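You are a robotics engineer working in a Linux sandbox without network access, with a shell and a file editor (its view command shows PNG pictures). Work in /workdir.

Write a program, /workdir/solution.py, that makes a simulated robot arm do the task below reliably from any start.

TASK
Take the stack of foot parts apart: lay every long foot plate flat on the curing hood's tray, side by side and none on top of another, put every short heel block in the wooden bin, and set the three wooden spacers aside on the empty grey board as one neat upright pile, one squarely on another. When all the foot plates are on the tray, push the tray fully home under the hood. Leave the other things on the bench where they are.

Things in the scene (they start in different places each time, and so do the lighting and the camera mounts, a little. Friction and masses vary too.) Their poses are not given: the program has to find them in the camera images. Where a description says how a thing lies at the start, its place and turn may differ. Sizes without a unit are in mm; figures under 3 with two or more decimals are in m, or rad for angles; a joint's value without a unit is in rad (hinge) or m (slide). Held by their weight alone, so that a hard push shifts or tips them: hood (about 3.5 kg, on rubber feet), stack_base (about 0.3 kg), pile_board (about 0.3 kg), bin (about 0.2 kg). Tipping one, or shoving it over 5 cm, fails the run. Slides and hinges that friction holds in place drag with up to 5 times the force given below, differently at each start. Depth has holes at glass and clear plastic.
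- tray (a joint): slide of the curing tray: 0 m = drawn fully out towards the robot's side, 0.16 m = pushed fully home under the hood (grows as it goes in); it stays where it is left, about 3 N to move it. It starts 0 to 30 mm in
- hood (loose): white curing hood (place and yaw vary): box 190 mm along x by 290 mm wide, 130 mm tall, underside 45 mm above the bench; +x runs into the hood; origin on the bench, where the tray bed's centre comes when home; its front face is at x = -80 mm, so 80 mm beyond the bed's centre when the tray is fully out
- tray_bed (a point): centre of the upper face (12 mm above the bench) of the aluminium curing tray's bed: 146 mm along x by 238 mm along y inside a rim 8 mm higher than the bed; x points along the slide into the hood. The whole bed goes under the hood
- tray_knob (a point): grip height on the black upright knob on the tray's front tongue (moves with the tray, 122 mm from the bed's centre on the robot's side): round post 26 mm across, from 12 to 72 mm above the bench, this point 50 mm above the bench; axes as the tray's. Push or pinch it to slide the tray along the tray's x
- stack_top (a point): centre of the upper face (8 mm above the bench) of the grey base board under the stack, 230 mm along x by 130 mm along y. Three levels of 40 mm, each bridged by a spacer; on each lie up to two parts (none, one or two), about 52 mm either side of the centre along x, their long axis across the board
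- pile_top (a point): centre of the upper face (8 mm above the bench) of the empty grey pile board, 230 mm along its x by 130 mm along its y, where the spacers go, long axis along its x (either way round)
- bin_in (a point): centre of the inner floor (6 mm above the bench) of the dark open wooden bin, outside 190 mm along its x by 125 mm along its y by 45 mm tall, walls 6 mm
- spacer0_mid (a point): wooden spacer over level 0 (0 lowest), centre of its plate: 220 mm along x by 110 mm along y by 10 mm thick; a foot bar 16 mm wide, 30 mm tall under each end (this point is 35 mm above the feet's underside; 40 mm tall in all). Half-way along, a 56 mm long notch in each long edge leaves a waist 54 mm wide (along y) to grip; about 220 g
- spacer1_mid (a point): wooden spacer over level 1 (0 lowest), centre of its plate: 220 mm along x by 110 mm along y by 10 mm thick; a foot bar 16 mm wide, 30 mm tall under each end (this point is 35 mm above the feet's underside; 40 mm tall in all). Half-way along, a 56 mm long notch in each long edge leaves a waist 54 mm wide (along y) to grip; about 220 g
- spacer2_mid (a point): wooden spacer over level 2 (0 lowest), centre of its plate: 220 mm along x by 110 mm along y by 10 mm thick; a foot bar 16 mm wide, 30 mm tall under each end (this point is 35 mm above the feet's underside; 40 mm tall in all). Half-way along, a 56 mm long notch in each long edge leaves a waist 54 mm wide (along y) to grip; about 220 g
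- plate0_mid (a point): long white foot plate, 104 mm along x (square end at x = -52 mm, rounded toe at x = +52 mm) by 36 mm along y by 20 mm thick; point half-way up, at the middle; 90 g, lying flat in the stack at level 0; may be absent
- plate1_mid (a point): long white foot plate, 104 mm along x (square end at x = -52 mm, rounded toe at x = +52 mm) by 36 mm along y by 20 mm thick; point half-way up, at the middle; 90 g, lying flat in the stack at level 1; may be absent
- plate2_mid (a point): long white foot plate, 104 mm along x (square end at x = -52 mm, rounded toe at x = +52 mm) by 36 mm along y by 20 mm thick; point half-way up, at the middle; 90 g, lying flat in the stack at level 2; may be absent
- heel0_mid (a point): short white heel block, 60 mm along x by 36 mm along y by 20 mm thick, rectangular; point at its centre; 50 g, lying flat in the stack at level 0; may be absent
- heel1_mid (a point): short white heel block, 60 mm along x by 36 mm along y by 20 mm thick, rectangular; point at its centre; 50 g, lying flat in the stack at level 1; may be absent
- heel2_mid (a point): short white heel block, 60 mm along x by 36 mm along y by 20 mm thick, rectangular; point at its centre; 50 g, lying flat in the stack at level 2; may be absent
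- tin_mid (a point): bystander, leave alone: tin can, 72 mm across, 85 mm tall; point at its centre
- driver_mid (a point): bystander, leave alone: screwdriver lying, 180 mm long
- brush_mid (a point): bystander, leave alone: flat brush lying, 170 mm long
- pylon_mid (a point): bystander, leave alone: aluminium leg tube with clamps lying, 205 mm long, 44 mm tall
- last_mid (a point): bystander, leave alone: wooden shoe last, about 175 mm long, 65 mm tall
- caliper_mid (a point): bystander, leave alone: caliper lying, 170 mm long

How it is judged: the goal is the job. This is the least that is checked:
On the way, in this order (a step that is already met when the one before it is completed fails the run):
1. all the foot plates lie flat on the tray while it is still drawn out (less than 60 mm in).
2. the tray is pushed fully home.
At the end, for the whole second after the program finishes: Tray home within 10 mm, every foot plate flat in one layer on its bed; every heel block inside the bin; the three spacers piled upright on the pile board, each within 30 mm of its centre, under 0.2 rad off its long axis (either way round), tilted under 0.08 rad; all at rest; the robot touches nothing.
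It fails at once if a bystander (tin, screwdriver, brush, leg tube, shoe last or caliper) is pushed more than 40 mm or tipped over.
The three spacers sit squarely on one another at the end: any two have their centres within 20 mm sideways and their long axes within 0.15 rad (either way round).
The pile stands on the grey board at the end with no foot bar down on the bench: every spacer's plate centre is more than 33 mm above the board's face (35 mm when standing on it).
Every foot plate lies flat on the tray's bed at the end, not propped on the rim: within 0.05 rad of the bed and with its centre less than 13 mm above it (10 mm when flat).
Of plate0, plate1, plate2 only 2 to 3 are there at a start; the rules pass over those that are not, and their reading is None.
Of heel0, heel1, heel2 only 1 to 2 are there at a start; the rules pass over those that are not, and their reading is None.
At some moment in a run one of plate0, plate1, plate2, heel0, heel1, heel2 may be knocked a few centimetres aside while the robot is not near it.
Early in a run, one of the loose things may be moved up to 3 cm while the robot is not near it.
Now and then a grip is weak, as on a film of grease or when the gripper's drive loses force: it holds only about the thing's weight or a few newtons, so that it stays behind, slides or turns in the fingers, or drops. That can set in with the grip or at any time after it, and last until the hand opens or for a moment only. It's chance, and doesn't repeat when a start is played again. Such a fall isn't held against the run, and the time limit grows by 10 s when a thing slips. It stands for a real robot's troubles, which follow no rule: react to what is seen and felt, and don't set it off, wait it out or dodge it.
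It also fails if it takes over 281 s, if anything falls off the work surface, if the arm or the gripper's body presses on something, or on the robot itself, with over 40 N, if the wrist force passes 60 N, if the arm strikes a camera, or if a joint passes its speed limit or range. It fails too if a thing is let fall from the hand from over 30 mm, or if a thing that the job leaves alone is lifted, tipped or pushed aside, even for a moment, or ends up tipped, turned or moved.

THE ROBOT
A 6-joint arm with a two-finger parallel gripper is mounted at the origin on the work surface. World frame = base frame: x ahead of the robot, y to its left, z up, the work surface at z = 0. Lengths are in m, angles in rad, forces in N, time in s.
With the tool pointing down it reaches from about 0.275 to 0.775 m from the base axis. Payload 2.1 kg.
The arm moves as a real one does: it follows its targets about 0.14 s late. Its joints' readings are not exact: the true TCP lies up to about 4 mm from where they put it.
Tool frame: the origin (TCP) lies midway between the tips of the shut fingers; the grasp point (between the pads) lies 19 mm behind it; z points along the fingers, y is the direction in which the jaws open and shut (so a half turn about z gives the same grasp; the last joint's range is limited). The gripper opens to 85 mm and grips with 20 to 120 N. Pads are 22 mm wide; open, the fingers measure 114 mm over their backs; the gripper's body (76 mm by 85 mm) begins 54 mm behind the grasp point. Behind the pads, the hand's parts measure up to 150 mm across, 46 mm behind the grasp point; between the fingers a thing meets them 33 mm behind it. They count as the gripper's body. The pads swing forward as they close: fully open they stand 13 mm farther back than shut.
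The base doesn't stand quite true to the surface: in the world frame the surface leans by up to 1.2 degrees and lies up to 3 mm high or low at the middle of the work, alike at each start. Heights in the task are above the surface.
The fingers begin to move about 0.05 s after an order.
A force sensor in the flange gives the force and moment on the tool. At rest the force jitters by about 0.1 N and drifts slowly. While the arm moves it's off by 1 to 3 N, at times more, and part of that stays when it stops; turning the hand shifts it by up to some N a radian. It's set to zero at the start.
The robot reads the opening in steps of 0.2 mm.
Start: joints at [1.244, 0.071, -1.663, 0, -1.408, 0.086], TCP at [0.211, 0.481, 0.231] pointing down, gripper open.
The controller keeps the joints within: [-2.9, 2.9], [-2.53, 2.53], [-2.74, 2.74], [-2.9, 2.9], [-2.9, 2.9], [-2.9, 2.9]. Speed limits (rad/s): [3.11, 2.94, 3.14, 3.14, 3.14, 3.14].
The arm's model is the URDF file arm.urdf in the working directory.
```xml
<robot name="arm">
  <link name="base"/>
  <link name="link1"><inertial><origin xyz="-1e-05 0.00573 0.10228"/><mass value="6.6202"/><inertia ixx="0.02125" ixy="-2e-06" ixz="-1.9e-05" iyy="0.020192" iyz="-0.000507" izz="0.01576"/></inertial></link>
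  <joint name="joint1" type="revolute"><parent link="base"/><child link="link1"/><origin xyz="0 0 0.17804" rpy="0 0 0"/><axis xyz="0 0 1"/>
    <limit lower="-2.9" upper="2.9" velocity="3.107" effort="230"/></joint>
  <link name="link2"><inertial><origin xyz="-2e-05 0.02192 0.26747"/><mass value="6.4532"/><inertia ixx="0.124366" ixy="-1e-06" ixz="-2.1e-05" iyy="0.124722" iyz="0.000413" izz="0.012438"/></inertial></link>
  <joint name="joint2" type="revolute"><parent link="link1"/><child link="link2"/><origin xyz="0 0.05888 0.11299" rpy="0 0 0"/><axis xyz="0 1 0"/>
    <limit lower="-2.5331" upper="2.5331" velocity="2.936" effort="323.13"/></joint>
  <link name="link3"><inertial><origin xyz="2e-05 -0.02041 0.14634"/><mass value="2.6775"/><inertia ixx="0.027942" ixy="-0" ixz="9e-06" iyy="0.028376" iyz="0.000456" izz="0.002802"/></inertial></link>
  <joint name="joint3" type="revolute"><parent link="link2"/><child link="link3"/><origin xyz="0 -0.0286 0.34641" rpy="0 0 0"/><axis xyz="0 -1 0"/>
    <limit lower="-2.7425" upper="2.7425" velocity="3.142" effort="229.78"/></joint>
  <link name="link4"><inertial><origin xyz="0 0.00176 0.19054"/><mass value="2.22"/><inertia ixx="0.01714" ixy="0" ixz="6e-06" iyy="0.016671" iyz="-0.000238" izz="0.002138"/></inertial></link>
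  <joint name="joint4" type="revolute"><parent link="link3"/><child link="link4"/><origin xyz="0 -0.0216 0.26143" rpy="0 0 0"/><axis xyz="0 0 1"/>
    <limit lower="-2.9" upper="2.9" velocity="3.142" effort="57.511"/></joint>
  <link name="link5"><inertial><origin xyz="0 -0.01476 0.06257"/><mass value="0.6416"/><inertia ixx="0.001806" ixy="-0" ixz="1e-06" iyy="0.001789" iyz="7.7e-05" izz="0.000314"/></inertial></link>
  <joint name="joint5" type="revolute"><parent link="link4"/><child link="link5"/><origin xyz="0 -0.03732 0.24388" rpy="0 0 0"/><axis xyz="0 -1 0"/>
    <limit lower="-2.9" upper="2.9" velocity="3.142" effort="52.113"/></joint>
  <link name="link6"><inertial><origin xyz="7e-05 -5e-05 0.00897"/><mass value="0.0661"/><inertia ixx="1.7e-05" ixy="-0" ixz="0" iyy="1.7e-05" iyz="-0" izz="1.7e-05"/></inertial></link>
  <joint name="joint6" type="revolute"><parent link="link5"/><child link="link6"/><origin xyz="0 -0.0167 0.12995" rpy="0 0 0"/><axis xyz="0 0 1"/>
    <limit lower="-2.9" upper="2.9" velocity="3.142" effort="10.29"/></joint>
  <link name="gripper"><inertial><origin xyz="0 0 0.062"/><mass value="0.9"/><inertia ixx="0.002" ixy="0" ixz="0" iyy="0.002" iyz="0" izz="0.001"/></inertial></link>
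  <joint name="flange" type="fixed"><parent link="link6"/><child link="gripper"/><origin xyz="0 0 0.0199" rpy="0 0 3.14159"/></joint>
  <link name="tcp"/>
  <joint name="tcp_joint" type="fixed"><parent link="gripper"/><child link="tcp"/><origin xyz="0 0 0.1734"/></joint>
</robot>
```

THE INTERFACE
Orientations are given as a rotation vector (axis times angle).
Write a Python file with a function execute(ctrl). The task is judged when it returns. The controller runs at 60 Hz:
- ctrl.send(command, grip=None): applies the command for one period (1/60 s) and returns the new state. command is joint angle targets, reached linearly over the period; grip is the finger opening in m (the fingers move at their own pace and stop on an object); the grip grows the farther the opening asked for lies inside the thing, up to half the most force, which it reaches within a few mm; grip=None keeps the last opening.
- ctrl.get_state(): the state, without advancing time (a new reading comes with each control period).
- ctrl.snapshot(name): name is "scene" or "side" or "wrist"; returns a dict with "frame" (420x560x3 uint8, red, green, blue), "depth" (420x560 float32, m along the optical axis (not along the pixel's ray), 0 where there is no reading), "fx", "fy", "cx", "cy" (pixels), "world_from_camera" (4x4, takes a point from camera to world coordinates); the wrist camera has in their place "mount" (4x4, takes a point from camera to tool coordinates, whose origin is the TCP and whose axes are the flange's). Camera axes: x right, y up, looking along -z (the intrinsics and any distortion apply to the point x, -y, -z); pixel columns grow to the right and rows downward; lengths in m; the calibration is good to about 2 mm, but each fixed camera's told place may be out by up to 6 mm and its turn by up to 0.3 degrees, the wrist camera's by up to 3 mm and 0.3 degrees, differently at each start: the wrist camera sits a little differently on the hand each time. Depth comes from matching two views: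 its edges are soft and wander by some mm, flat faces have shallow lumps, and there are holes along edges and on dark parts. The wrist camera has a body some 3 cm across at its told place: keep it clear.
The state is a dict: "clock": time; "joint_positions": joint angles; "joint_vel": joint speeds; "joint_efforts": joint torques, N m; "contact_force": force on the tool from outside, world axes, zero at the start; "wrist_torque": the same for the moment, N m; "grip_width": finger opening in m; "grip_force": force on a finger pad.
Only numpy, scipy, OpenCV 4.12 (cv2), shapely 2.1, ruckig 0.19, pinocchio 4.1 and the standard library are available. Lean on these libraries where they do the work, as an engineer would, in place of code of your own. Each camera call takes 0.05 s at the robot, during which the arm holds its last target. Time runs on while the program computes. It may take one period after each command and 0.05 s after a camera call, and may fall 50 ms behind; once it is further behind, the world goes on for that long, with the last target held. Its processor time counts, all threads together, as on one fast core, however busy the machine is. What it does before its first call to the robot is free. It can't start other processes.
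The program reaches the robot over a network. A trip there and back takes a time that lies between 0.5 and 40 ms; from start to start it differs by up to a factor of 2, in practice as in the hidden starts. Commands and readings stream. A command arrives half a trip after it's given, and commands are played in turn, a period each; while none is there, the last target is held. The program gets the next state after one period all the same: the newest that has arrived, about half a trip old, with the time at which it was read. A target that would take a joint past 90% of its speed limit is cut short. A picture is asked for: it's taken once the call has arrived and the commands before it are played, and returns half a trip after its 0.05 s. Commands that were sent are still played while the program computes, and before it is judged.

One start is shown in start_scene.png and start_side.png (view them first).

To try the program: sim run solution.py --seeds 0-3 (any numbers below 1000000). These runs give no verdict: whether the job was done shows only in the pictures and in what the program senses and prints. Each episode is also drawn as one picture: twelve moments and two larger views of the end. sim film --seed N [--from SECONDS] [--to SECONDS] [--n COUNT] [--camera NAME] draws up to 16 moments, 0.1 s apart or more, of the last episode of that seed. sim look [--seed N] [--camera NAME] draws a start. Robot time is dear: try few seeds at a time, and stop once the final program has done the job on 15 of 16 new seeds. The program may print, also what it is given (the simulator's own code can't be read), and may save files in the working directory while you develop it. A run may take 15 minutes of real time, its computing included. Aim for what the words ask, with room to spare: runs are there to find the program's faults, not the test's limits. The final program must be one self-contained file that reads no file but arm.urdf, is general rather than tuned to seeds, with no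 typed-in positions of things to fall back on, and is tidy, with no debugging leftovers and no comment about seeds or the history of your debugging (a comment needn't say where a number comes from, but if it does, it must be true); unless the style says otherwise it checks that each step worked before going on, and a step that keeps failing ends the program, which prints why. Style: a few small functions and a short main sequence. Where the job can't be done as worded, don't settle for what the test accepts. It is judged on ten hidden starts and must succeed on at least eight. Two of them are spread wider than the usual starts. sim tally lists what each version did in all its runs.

View /workdir/start_scene.png

View /workdir/start_side.png

```bash
cd /workdir; ls -la; sim --help; sim run --help; sim film --help; sim look --help; nproc; python3 --version; python3 -c "import matplotlib; print(matplotlib.__version__)"
```

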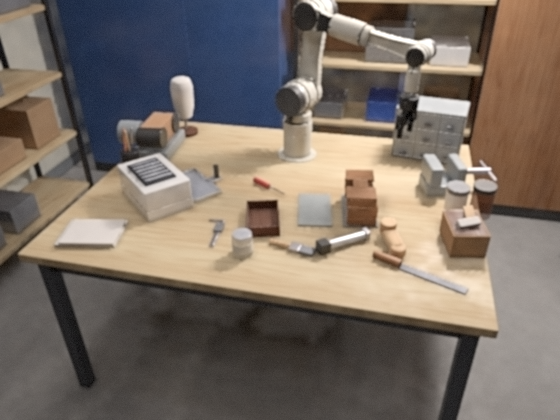

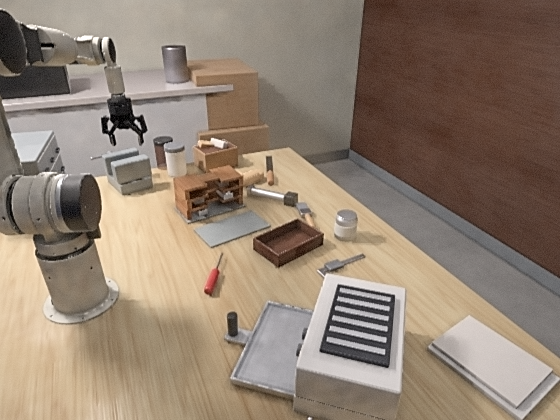

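```text
total 684
drwxr-xr-x  3 agent agent   4096 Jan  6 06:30 .
drwxr-xr-x 23 root  root    4096 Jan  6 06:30 ..
-rw-r--r--  1 agent agent   3038 Jan  1  1970 arm.urdf
drwxr-xr-x  2 agent agent   4096 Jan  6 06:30 pics
-rw-r--r--  1 agent agent 308213 Jan  1  1970 start_scene.png
-rw-r--r--  1 agent agent 369332 Jan  1  1970 start_side.png
usage: sim [-h] {run,look,film,tally} ...

positional arguments:
  {run,look,film,tally}

options:
  -h, --help            show this help message and exit
usage: sim run [-h] [--seeds SEEDS] [--film] program

positional arguments:
  program

options:
  -h, --help     show this help message and exit
  --seeds SEEDS
  --film
usage: sim film [-h] [--seed SEED] [--from START] [--to STOP] [--n N]
                [--camera CAMERA]

options:
  -h, --help       show this help message and exit
  --seed SEED
  --from START
  --to STOP
  --n N
  --camera CAMERA
usage: sim look [-h] [--seed SEED] [--camera CAMERA]

options:
  -h, --help       show this help message and exit
  --seed SEED
  --camera CAMERA
4
Python 3.13.15
Traceback (most recent call last):
  File "<string>", line 1, in <module>
    import matplotlib; print(matplotlib.__version__)
    ^^^^^^^^^^^^^^^^^
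ModuleNotFoundError: No module named 'matplotlib'
```

```bash
cd /workdir; for s in 1 2 3 4 5 6; do sim look --seed $s; done; sim look --seed 1 --camera wrist; ls pics; sim tally; python3 -c "import cv2, scipy, shapely, ruckig, pinocchio; print('ok')"
```

```text
picture: /workdir/pics/look_1.png
picture: /workdir/pics/look_2.png
picture: /workdir/pics/look_3.png
picture: /workdir/pics/look_4.png
picture: /workdir/pics/look_5.png
picture: /workdir/pics/look_6.png
picture: /workdir/pics/look_7.png
look_1.png
look_2.png
look_3.png
look_4.png
look_5.png
look_6.png
look_7.png
no runs yet
ok
```

```bash
cd /workdir; python3 -c "
import cv2,numpy as np
im=[cv2.imread(f'pics/look_{i}.png') for i in range(1,8)]
print([i.shape for i in im])
cv2.imwrite('m.png',np.vstack([np.hstack(im[0:3]),np.hstack(im[3:6])]))"
```

View /workdir/m.png

View /workdir/pics/look_7.png

```text
[(420, 560, 3), (420, 560, 3), (420, 560, 3), (420, 560, 3), (420, 560, 3), (420, 560, 3), (420, 560, 3)]
```

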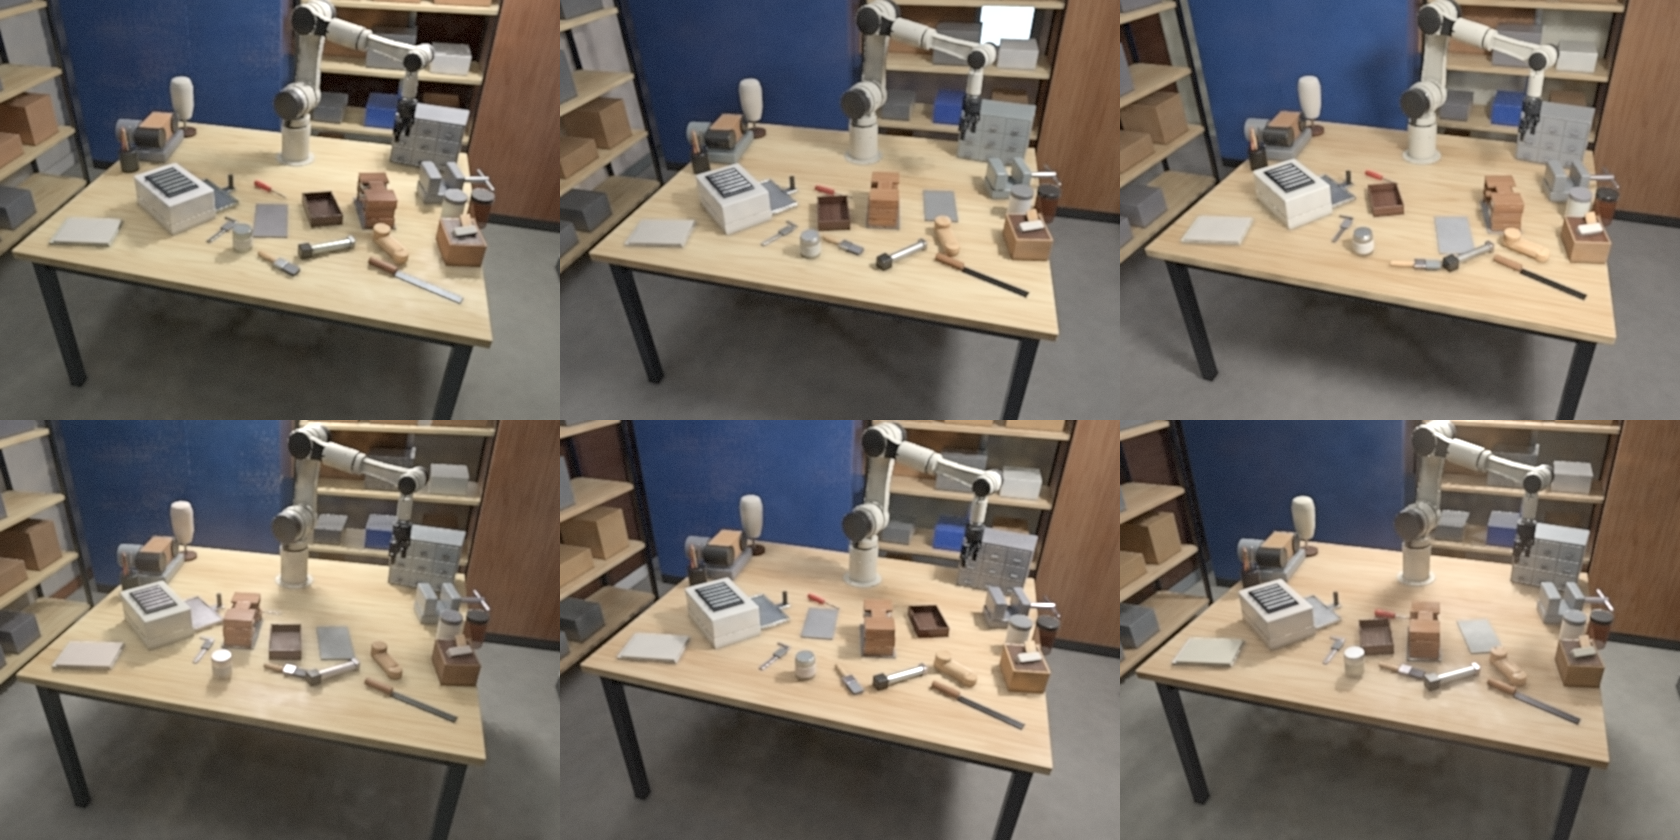

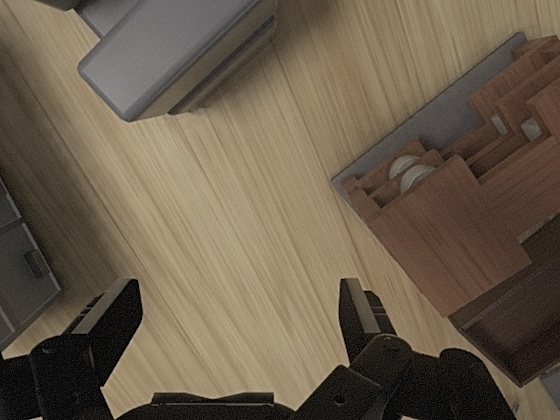

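```bash
mkdir -p /workdir/dev /workdir/data; cd /workdir; cat > dev/cap.py <<'E'
import numpy as np, pinocchio as pin, pickle, time, os
M=pin.buildModelFromUrdf('arm.urdf'); D=M.createData(); F=M.getFrameId('tcp')
def fk(q):
    pin.framesForwardKinematics(M,D,np.array(q)); return D.oMf[F].homogeneous.copy()
def ik(T,q):
    q=np.array(q,float)
    for _ in range(50):
        C=fk(q); e=np.r_[T[:3,3]-C[:3,3], pin.log3(T[:3,:3]@C[:3,:3].T)]
        J=pin.computeFrameJacobian(M,D,q,F,pin.LOCAL_WORLD_ALIGNED)
        q+=np.clip(np.linalg.solve(J,e),-.3,.3)
    return q
def execute(c):
    s=c.get_state(); print(s); q=np.array(s['joint_positions']); T0=fk(q); print(T0)
    out=[]
    def snap(n):
        d=c.snapshot(n); d=dict(d); d['name']=n; d['state']=c.get_state(); d['T']=fk(d['state']['joint_positions']); out.append(d)
        return d
    for n in ('scene','side','wrist'):
        d=snap(n); print({k:v for k,v in d.items() if k not in('frame','depth','state')})
    def go(q1,T):
        nonlocal q
        n=int(T*60)
        for i in range(1,n+1):
            u=i/n; u=u**3*(10-15*u+6*u*u); c.send(q+(q1-q)*u)
        q=q1
        for i in range(25): s=c.send(q)
    T=T0.copy(); T[2,3]=.33; T[:2,3]*=.45/np.hypot(*T[:2,3]); q1=ik(T,q); q1[5]=0
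    go(q1,1.2)
    for a in (0.8,0.4,0,-.4,-.8):
        q1=q.copy(); q1[0]=a; go(q1,.8); snap('wrist')
    for n in ('scene','side'): snap(n)
    k=len(os.listdir('data')); pickle.dump(out,open(f'data/cap{k}.pkl','wb'))
E
time sim run dev/cap.py --seeds 1; ls data pics
```

```text
seed 1: ran (9.78 s)
  peaks (forces smoothed over 0.04 s; joint_speed as a share of its limit): {'wrist_N': 1.59, 'joint_speed': 0.33}
  printed:
    {'clock': 0.0, 'joint_positions': array([ 1.24350428e+00,  7.06365604e-02, -1.66374462e+00,  6.09455277e-05,
           -1.40770624e+00,  8.65067389e-02]), 'joint_vel': array([-3.39210358e-04, -1.91820122e-05, -8.25193489e-04, -6.09086851e-05,
            6.88568581e-04,  1.04455056e-03]), 'joint_efforts': array([ -0.0381859 , -27.68695918,  21.45313168,  -0.84424386,
             0.07262018,   0.05785742]), 'contact_force': array([0., 0., 0.]), 'wrist_torque': array([0.0055615 , 0.00370746, 0.00209564]), 'grip_force': 0.0, 'grip_width': 0.085417}
    [[ 4.02096976e-01  9.15597059e-01 -2.16001069e-04  2.11001376e-01]
     [ 9.15596949e-01 -4.02097034e-01 -4.49166824e-04  4.80527855e-01]
     [-4.98109213e-04 -1.71612981e-05 -9.99999876e-01  2.31030053e-01]
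     [ 0.00000000e+00  0.00000000e+00  0.00000000e+00  1.00000000e+00]]
    {'fx': 496.61352823317213, 'fy': 496.61352823317213, 'cx': 274.9554850521769, 'cy': 203.95615630466483, 'world_from_camera': array([[-2.57218547e-01, -5.03347789e-01,  8.24911888e-01,
             2.10903505e+00],
           [ 9.66352953e-01, -1.33299721e-01,  2.19984443e-01,
             4.59737474e-01],
           [-7.68158621e-04,  8.53740117e-01,  5.20698782e-01,
             1.05369412e+00],
           [ 0.00000000e+00,  0.00000000e+00,  0.00000000e+00,
             1.00000000e+00]]), 'name': 'scene', 'T': array([[ 4.02110150e-01,  9.15591274e-01, -2.13471769e-04,
             2.11003468e-01],
           [ 9.15591180e-01, -4.02110206e-01, -4.15425926e-04,
             4.80533136e-01],
           [-4.66199530e-04, -2.84058877e-05, -9.99999891e-01,
             2.31046799e-01],
           [ 0.00000000e+00,  0.00000000e+00,  0.00000000e+00,
             1.00000000e+00]])}
    {'fx': 410.48450685678216, 'fy': 410.48450685678216, 'cx': 282.52236594849774, 'cy': 210.8082682549367, 'world_from_camera': array([[ 0.90319719,  0.2407042 , -0.35538195,  0.13975439],
           [-0.42856214,  0.4596915 , -0.77782917, -0.9423173 ],
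           [-0.02386069,  0.85483637,  0.51834878,  0.75389107],
           [ 0.        ,  0.        ,  0.        ,  1.        ]]), 'name': 'side', 'T': array([[ 4.02076024e-01,  9.15606264e-01, -2.02637118e-04,
             2.11002169e-01],
           [ 9.15606163e-01, -4.02076074e-01, -4.28980204e-04,
             4.80531621e-01],
           [-4.74252499e-04, -1.30531399e-05, -9.99999887e-01,
             2.31043250e-01],
           [ 0.00000000e+00,  0.00000000e+00,  0.00000000e+00,
             1.00000000e+00]])}
    {'fx': 345.5948086330483, 'fy': 345.5948086330483, 'cx': 278.921051998571, 'cy': 206.94301899776013, 'mount': array([[-5.62899613e-04,  9.46300563e-01,  3.23287686e-01,
             8.34260746e-02],
           [ 9.99999841e-01,  5.20481478e-04,  2.17662507e-04,
             1.53834121e-02],
           [ 3.77089005e-05,  3.23287757e-01, -9.46300705e-01,
            -1.43145879e-01],
           [ 0.00000000e+00,  0.00000000e+00,  0.00000000e+00,
             1.00000000e+00]]), 'name': 'wrist', 'T': array([[ 4.02078138e-01,  9.15605328e-01, -2.31006330e-04,
             2.10989202e-01],
           [ 9.15605214e-01, -4.02078204e-01, -4.58619466e-04,
             4.80522285e-01],
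           [-5.12797037e-04, -2.71097391e-05, -9.99999868e-01,
             2.31028655e-01],
           [ 0.00000000e+00,  0.00000000e+00,  0.00000000e+00,
             1.00000000e+00]])}
seed 1 drawn, picture: /workdir/pics/film_1_1.png
1 run
data:
cap0.pkl

pics:
film_1_1.png
look_1.png
look_2.png
look_3.png
look_4.png
look_5.png
look_6.png
look_7.png

real	0m14.582s
user	0m0.023s
sys	0m0.011s
```

```bash
cd /workdir; cat > dev/v.py <<'E'
import pickle,numpy as np,cv2,sys
def cloud(d):
    W=d['world_from_camera'] if 'world_from_camera' in d else d['T']@d['mount']
    v,u=np.mgrid[:420,:560]; z=d['depth']
    P=np.stack([(u-d['cx'])/d['fx']*z,-(v-d['cy'])/d['fy']*z,-z],-1)
    return P@W[:3,:3].T+W[:3,3]
def hcol(z,lo=-.02,hi=.16,ok=None):
    c=cv2.applyColorMap(np.clip((z-lo)/(hi-lo)*255,0,255).astype(np.uint8),cv2.COLORMAP_TURBO)
    if ok is not None: c[~ok]=0
    return c
if __name__=='__main__':
    o=pickle.load(open(sys.argv[1],'rb'))
    ims=[np.vstack([d['frame'][...,::-1],hcol(cloud(d)[...,2],ok=d['depth']>0)]) for d in o]
    cv2.imwrite('m.png',np.hstack(ims[0:3])); cv2.imwrite('m2.png',np.hstack(ims[3:6]));cv2.imwrite('m3.png',np.hstack(ims[6:9]))
E
python3 dev/v.py data/cap0.pkl
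```

View /workdir/m.png

View /workdir/m2.png

View /workdir/m3.png

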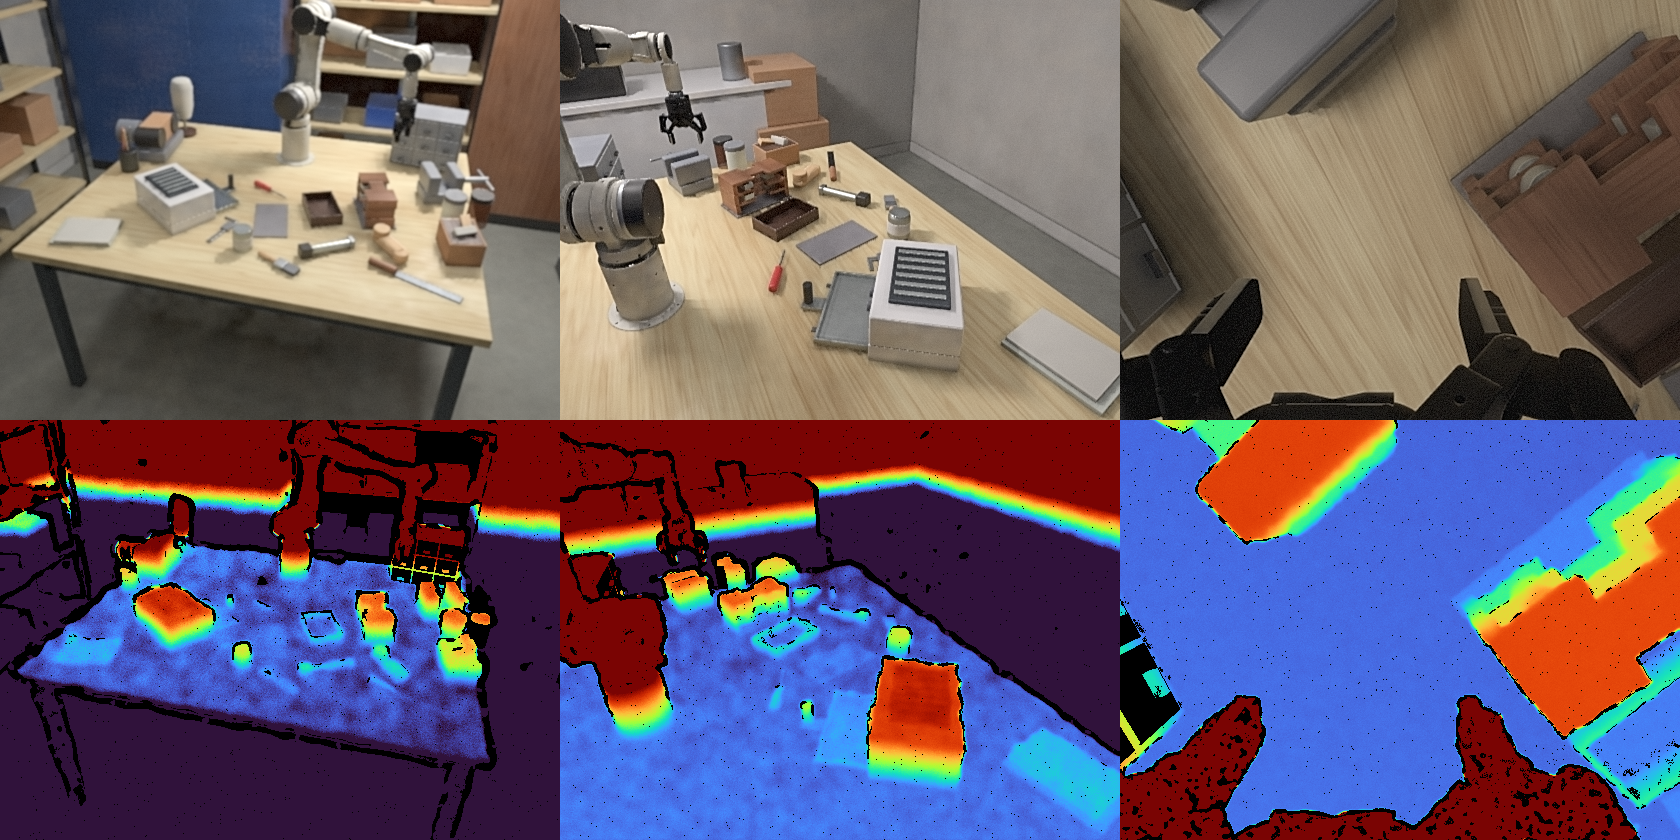

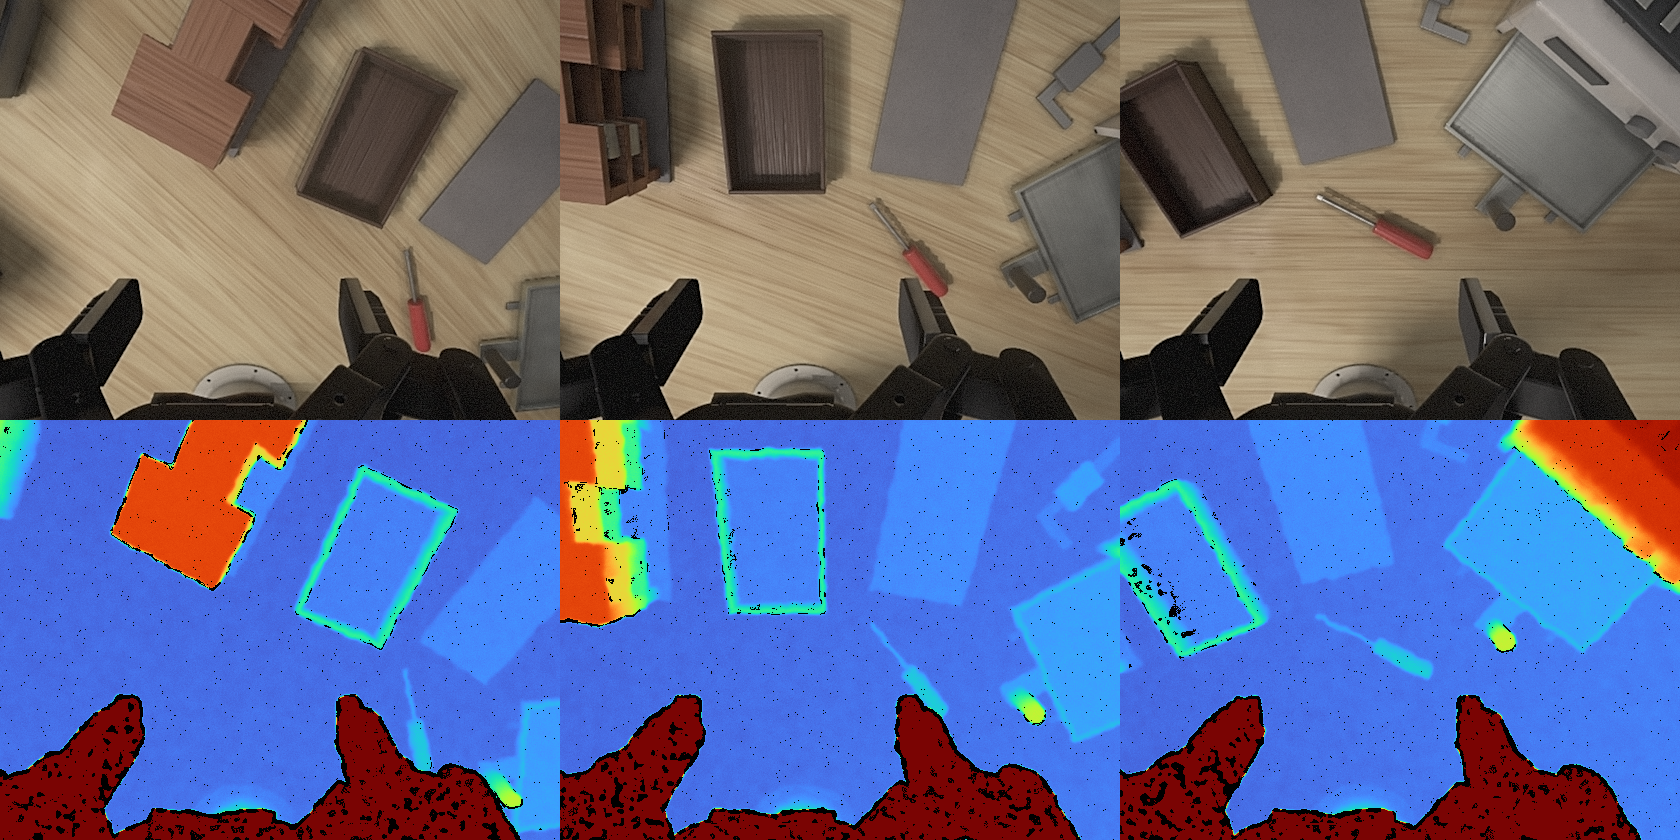

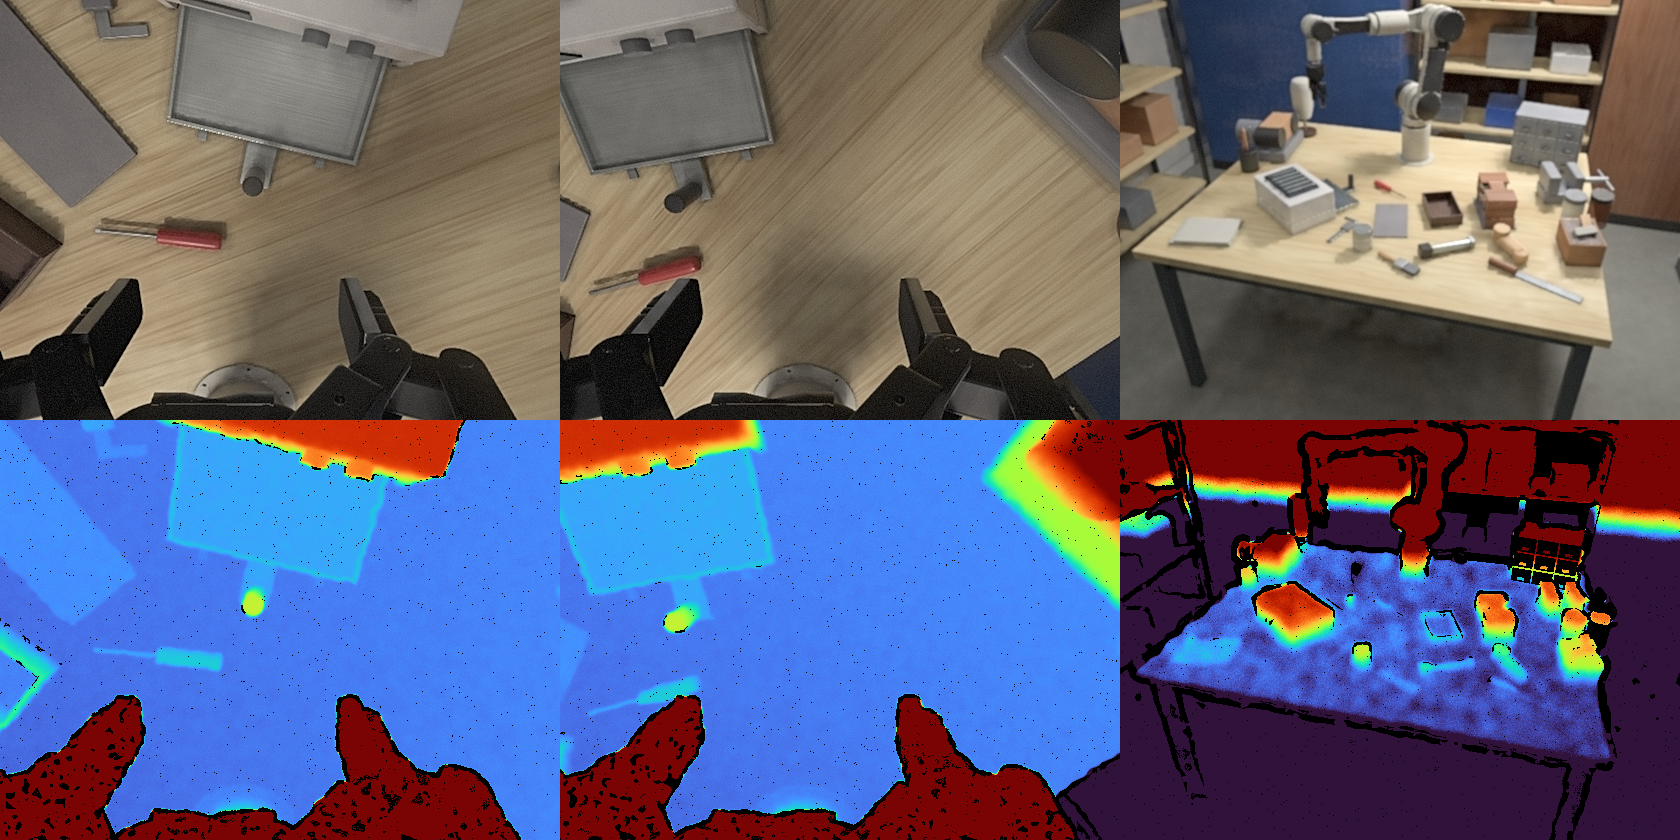

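```bash
cd /workdir; cat > dev/map0.py <<'E'
import sys; sys.path.insert(0,'dev')
from v import *
o=pickle.load(open('data/cap0.pkl','rb'))
H=np.full((900,1400),np.nan); C=np.zeros((900,1400,3),np.uint8)
for d in o:
    if d['name']!='wrist': continue
    P=cloud(d); ok=(d['depth']>.2)
    p=P[ok]; s=p[np.abs(p[:,2])<.02][::20]
    for t in (.02,.006,.003,.002):
        if t==.02: k=np.ones(len(s),bool)
        else: k=np.abs(r)<t
        A=np.c_[s[:,:2],np.ones(len(s))]; c=np.linalg.lstsq(A[k],s[k,2],rcond=None)[0]; r=s[:,2]-A@c
    print(c, r[k].std(), k.mean())
    h=P[...,2]-P[...,:2]@c[:2]-c[2]
    d['h']=h;d['P']=P
    for di in (0,1):
      for dj in (0,1):
        i=(900-p[:,0]*1000).astype(int)+di; j=(700-p[:,1]*1000).astype(int)+dj; m=(i>=0)&(i<900)&(j>=0)&(j<1400)
        o_=np.argsort(h[ok][m]); H[i[m][o_],j[m][o_]]=h[ok][m][o_]; C[i[m][o_],j[m][o_]]=d['frame'][ok][m][o_][:,::-1]
cv2.imwrite('m.png',hcol(np.nan_to_num(H),-.01,.2,~np.isnan(H)))
d=o[6]
print(np.round(d['h'][20:70:3,315]*1000), np.round(d['P'][20:70:3,315,:2]*1000))
print(np.round(d['h'][20:70:3,290]*1000), np.round(d['P'][20:70:3,290,:2]*1000))
print(d['P'][185,253],d['h'][185,253])
print(np.round(d['h'][100,160:185]*1000,1))
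cv2.imwrite('m2.png',cv2.resize(hcol(d['h'],-.004,.016,d['depth']>0),None,fx=2,fy=2,interpolation=0))
E
python3 dev/map0.py
```

View /workdir/m.png

View /workdir/m2.png

```text
[-0.00527826 -0.00412009  0.0054549 ] 0.0007906217325637038 0.876263355472134
[-0.0029508  -0.00454223  0.00507599] 0.0008577156100569459 0.7249240121580547
[ 0.00046635 -0.00481619  0.00462148] 0.0008229588036896298 0.5645235361653272
[ 0.00107403 -0.00694006  0.0048239 ] 0.0008550456154019405 0.6208001899560727
[ 0.00031852 -0.00896281  0.00509335] 0.0008609244884069732 0.7628345009762261
[-0.00014868 -0.01118766  0.00502659] 0.0008637059188533098 0.8619441571871769
[129. 127. 121. 110. 108. 109. 108. 109. 108. 466.  27.  13.  12.  14.
  14.  14.  13.] [[ 506. -313.]
 [ 504. -312.]
 [ 502. -312.]
 [ 501. -313.]
 [ 499. -312.]
 [ 497. -311.]
 [ 494. -310.]
 [ 492. -309.]
 [ 489. -309.]
 [ 466. -262.]
 [ 489. -317.]
 [ 487. -318.]
 [ 483. -317.]
 [ 480. -315.]
 [ 477. -314.]
 [ 474. -313.]
 [ 471. -312.]]
[116. 100.  85.  68.  33.  14.  12.  13.  12.  12.  13.  12.  12.  13.
  13.  12.  12.] [[ 516. -294.]
 [ 516. -294.]
 [ 516. -295.]
 [ 515. -295.]
 [ 517. -297.]
 [ 516. -297.]
 [ 513. -296.]
 [ 510. -295.]
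 [ 507. -294.]
 [ 504. -293.]
 [ 501. -291.]
 [ 498. -290.]
 [ 495. -289.]
 [ 492. -287.]
 [ 489. -286.]
 [ 486. -285.]
 [ 483. -284.]]
[ 0.37885406 -0.19205302  0.07901914] 0.07208378647265212
[-1.7 -1.4 -0.4  0.8 -0.   0.2 -0.2  3.3  9.4 18.1 19.4 18.  16.3 15.8
 12.2 12.4 12.1 12.  12.5 11.9 12.4 12.3  9.8 12.7 11.9]
```

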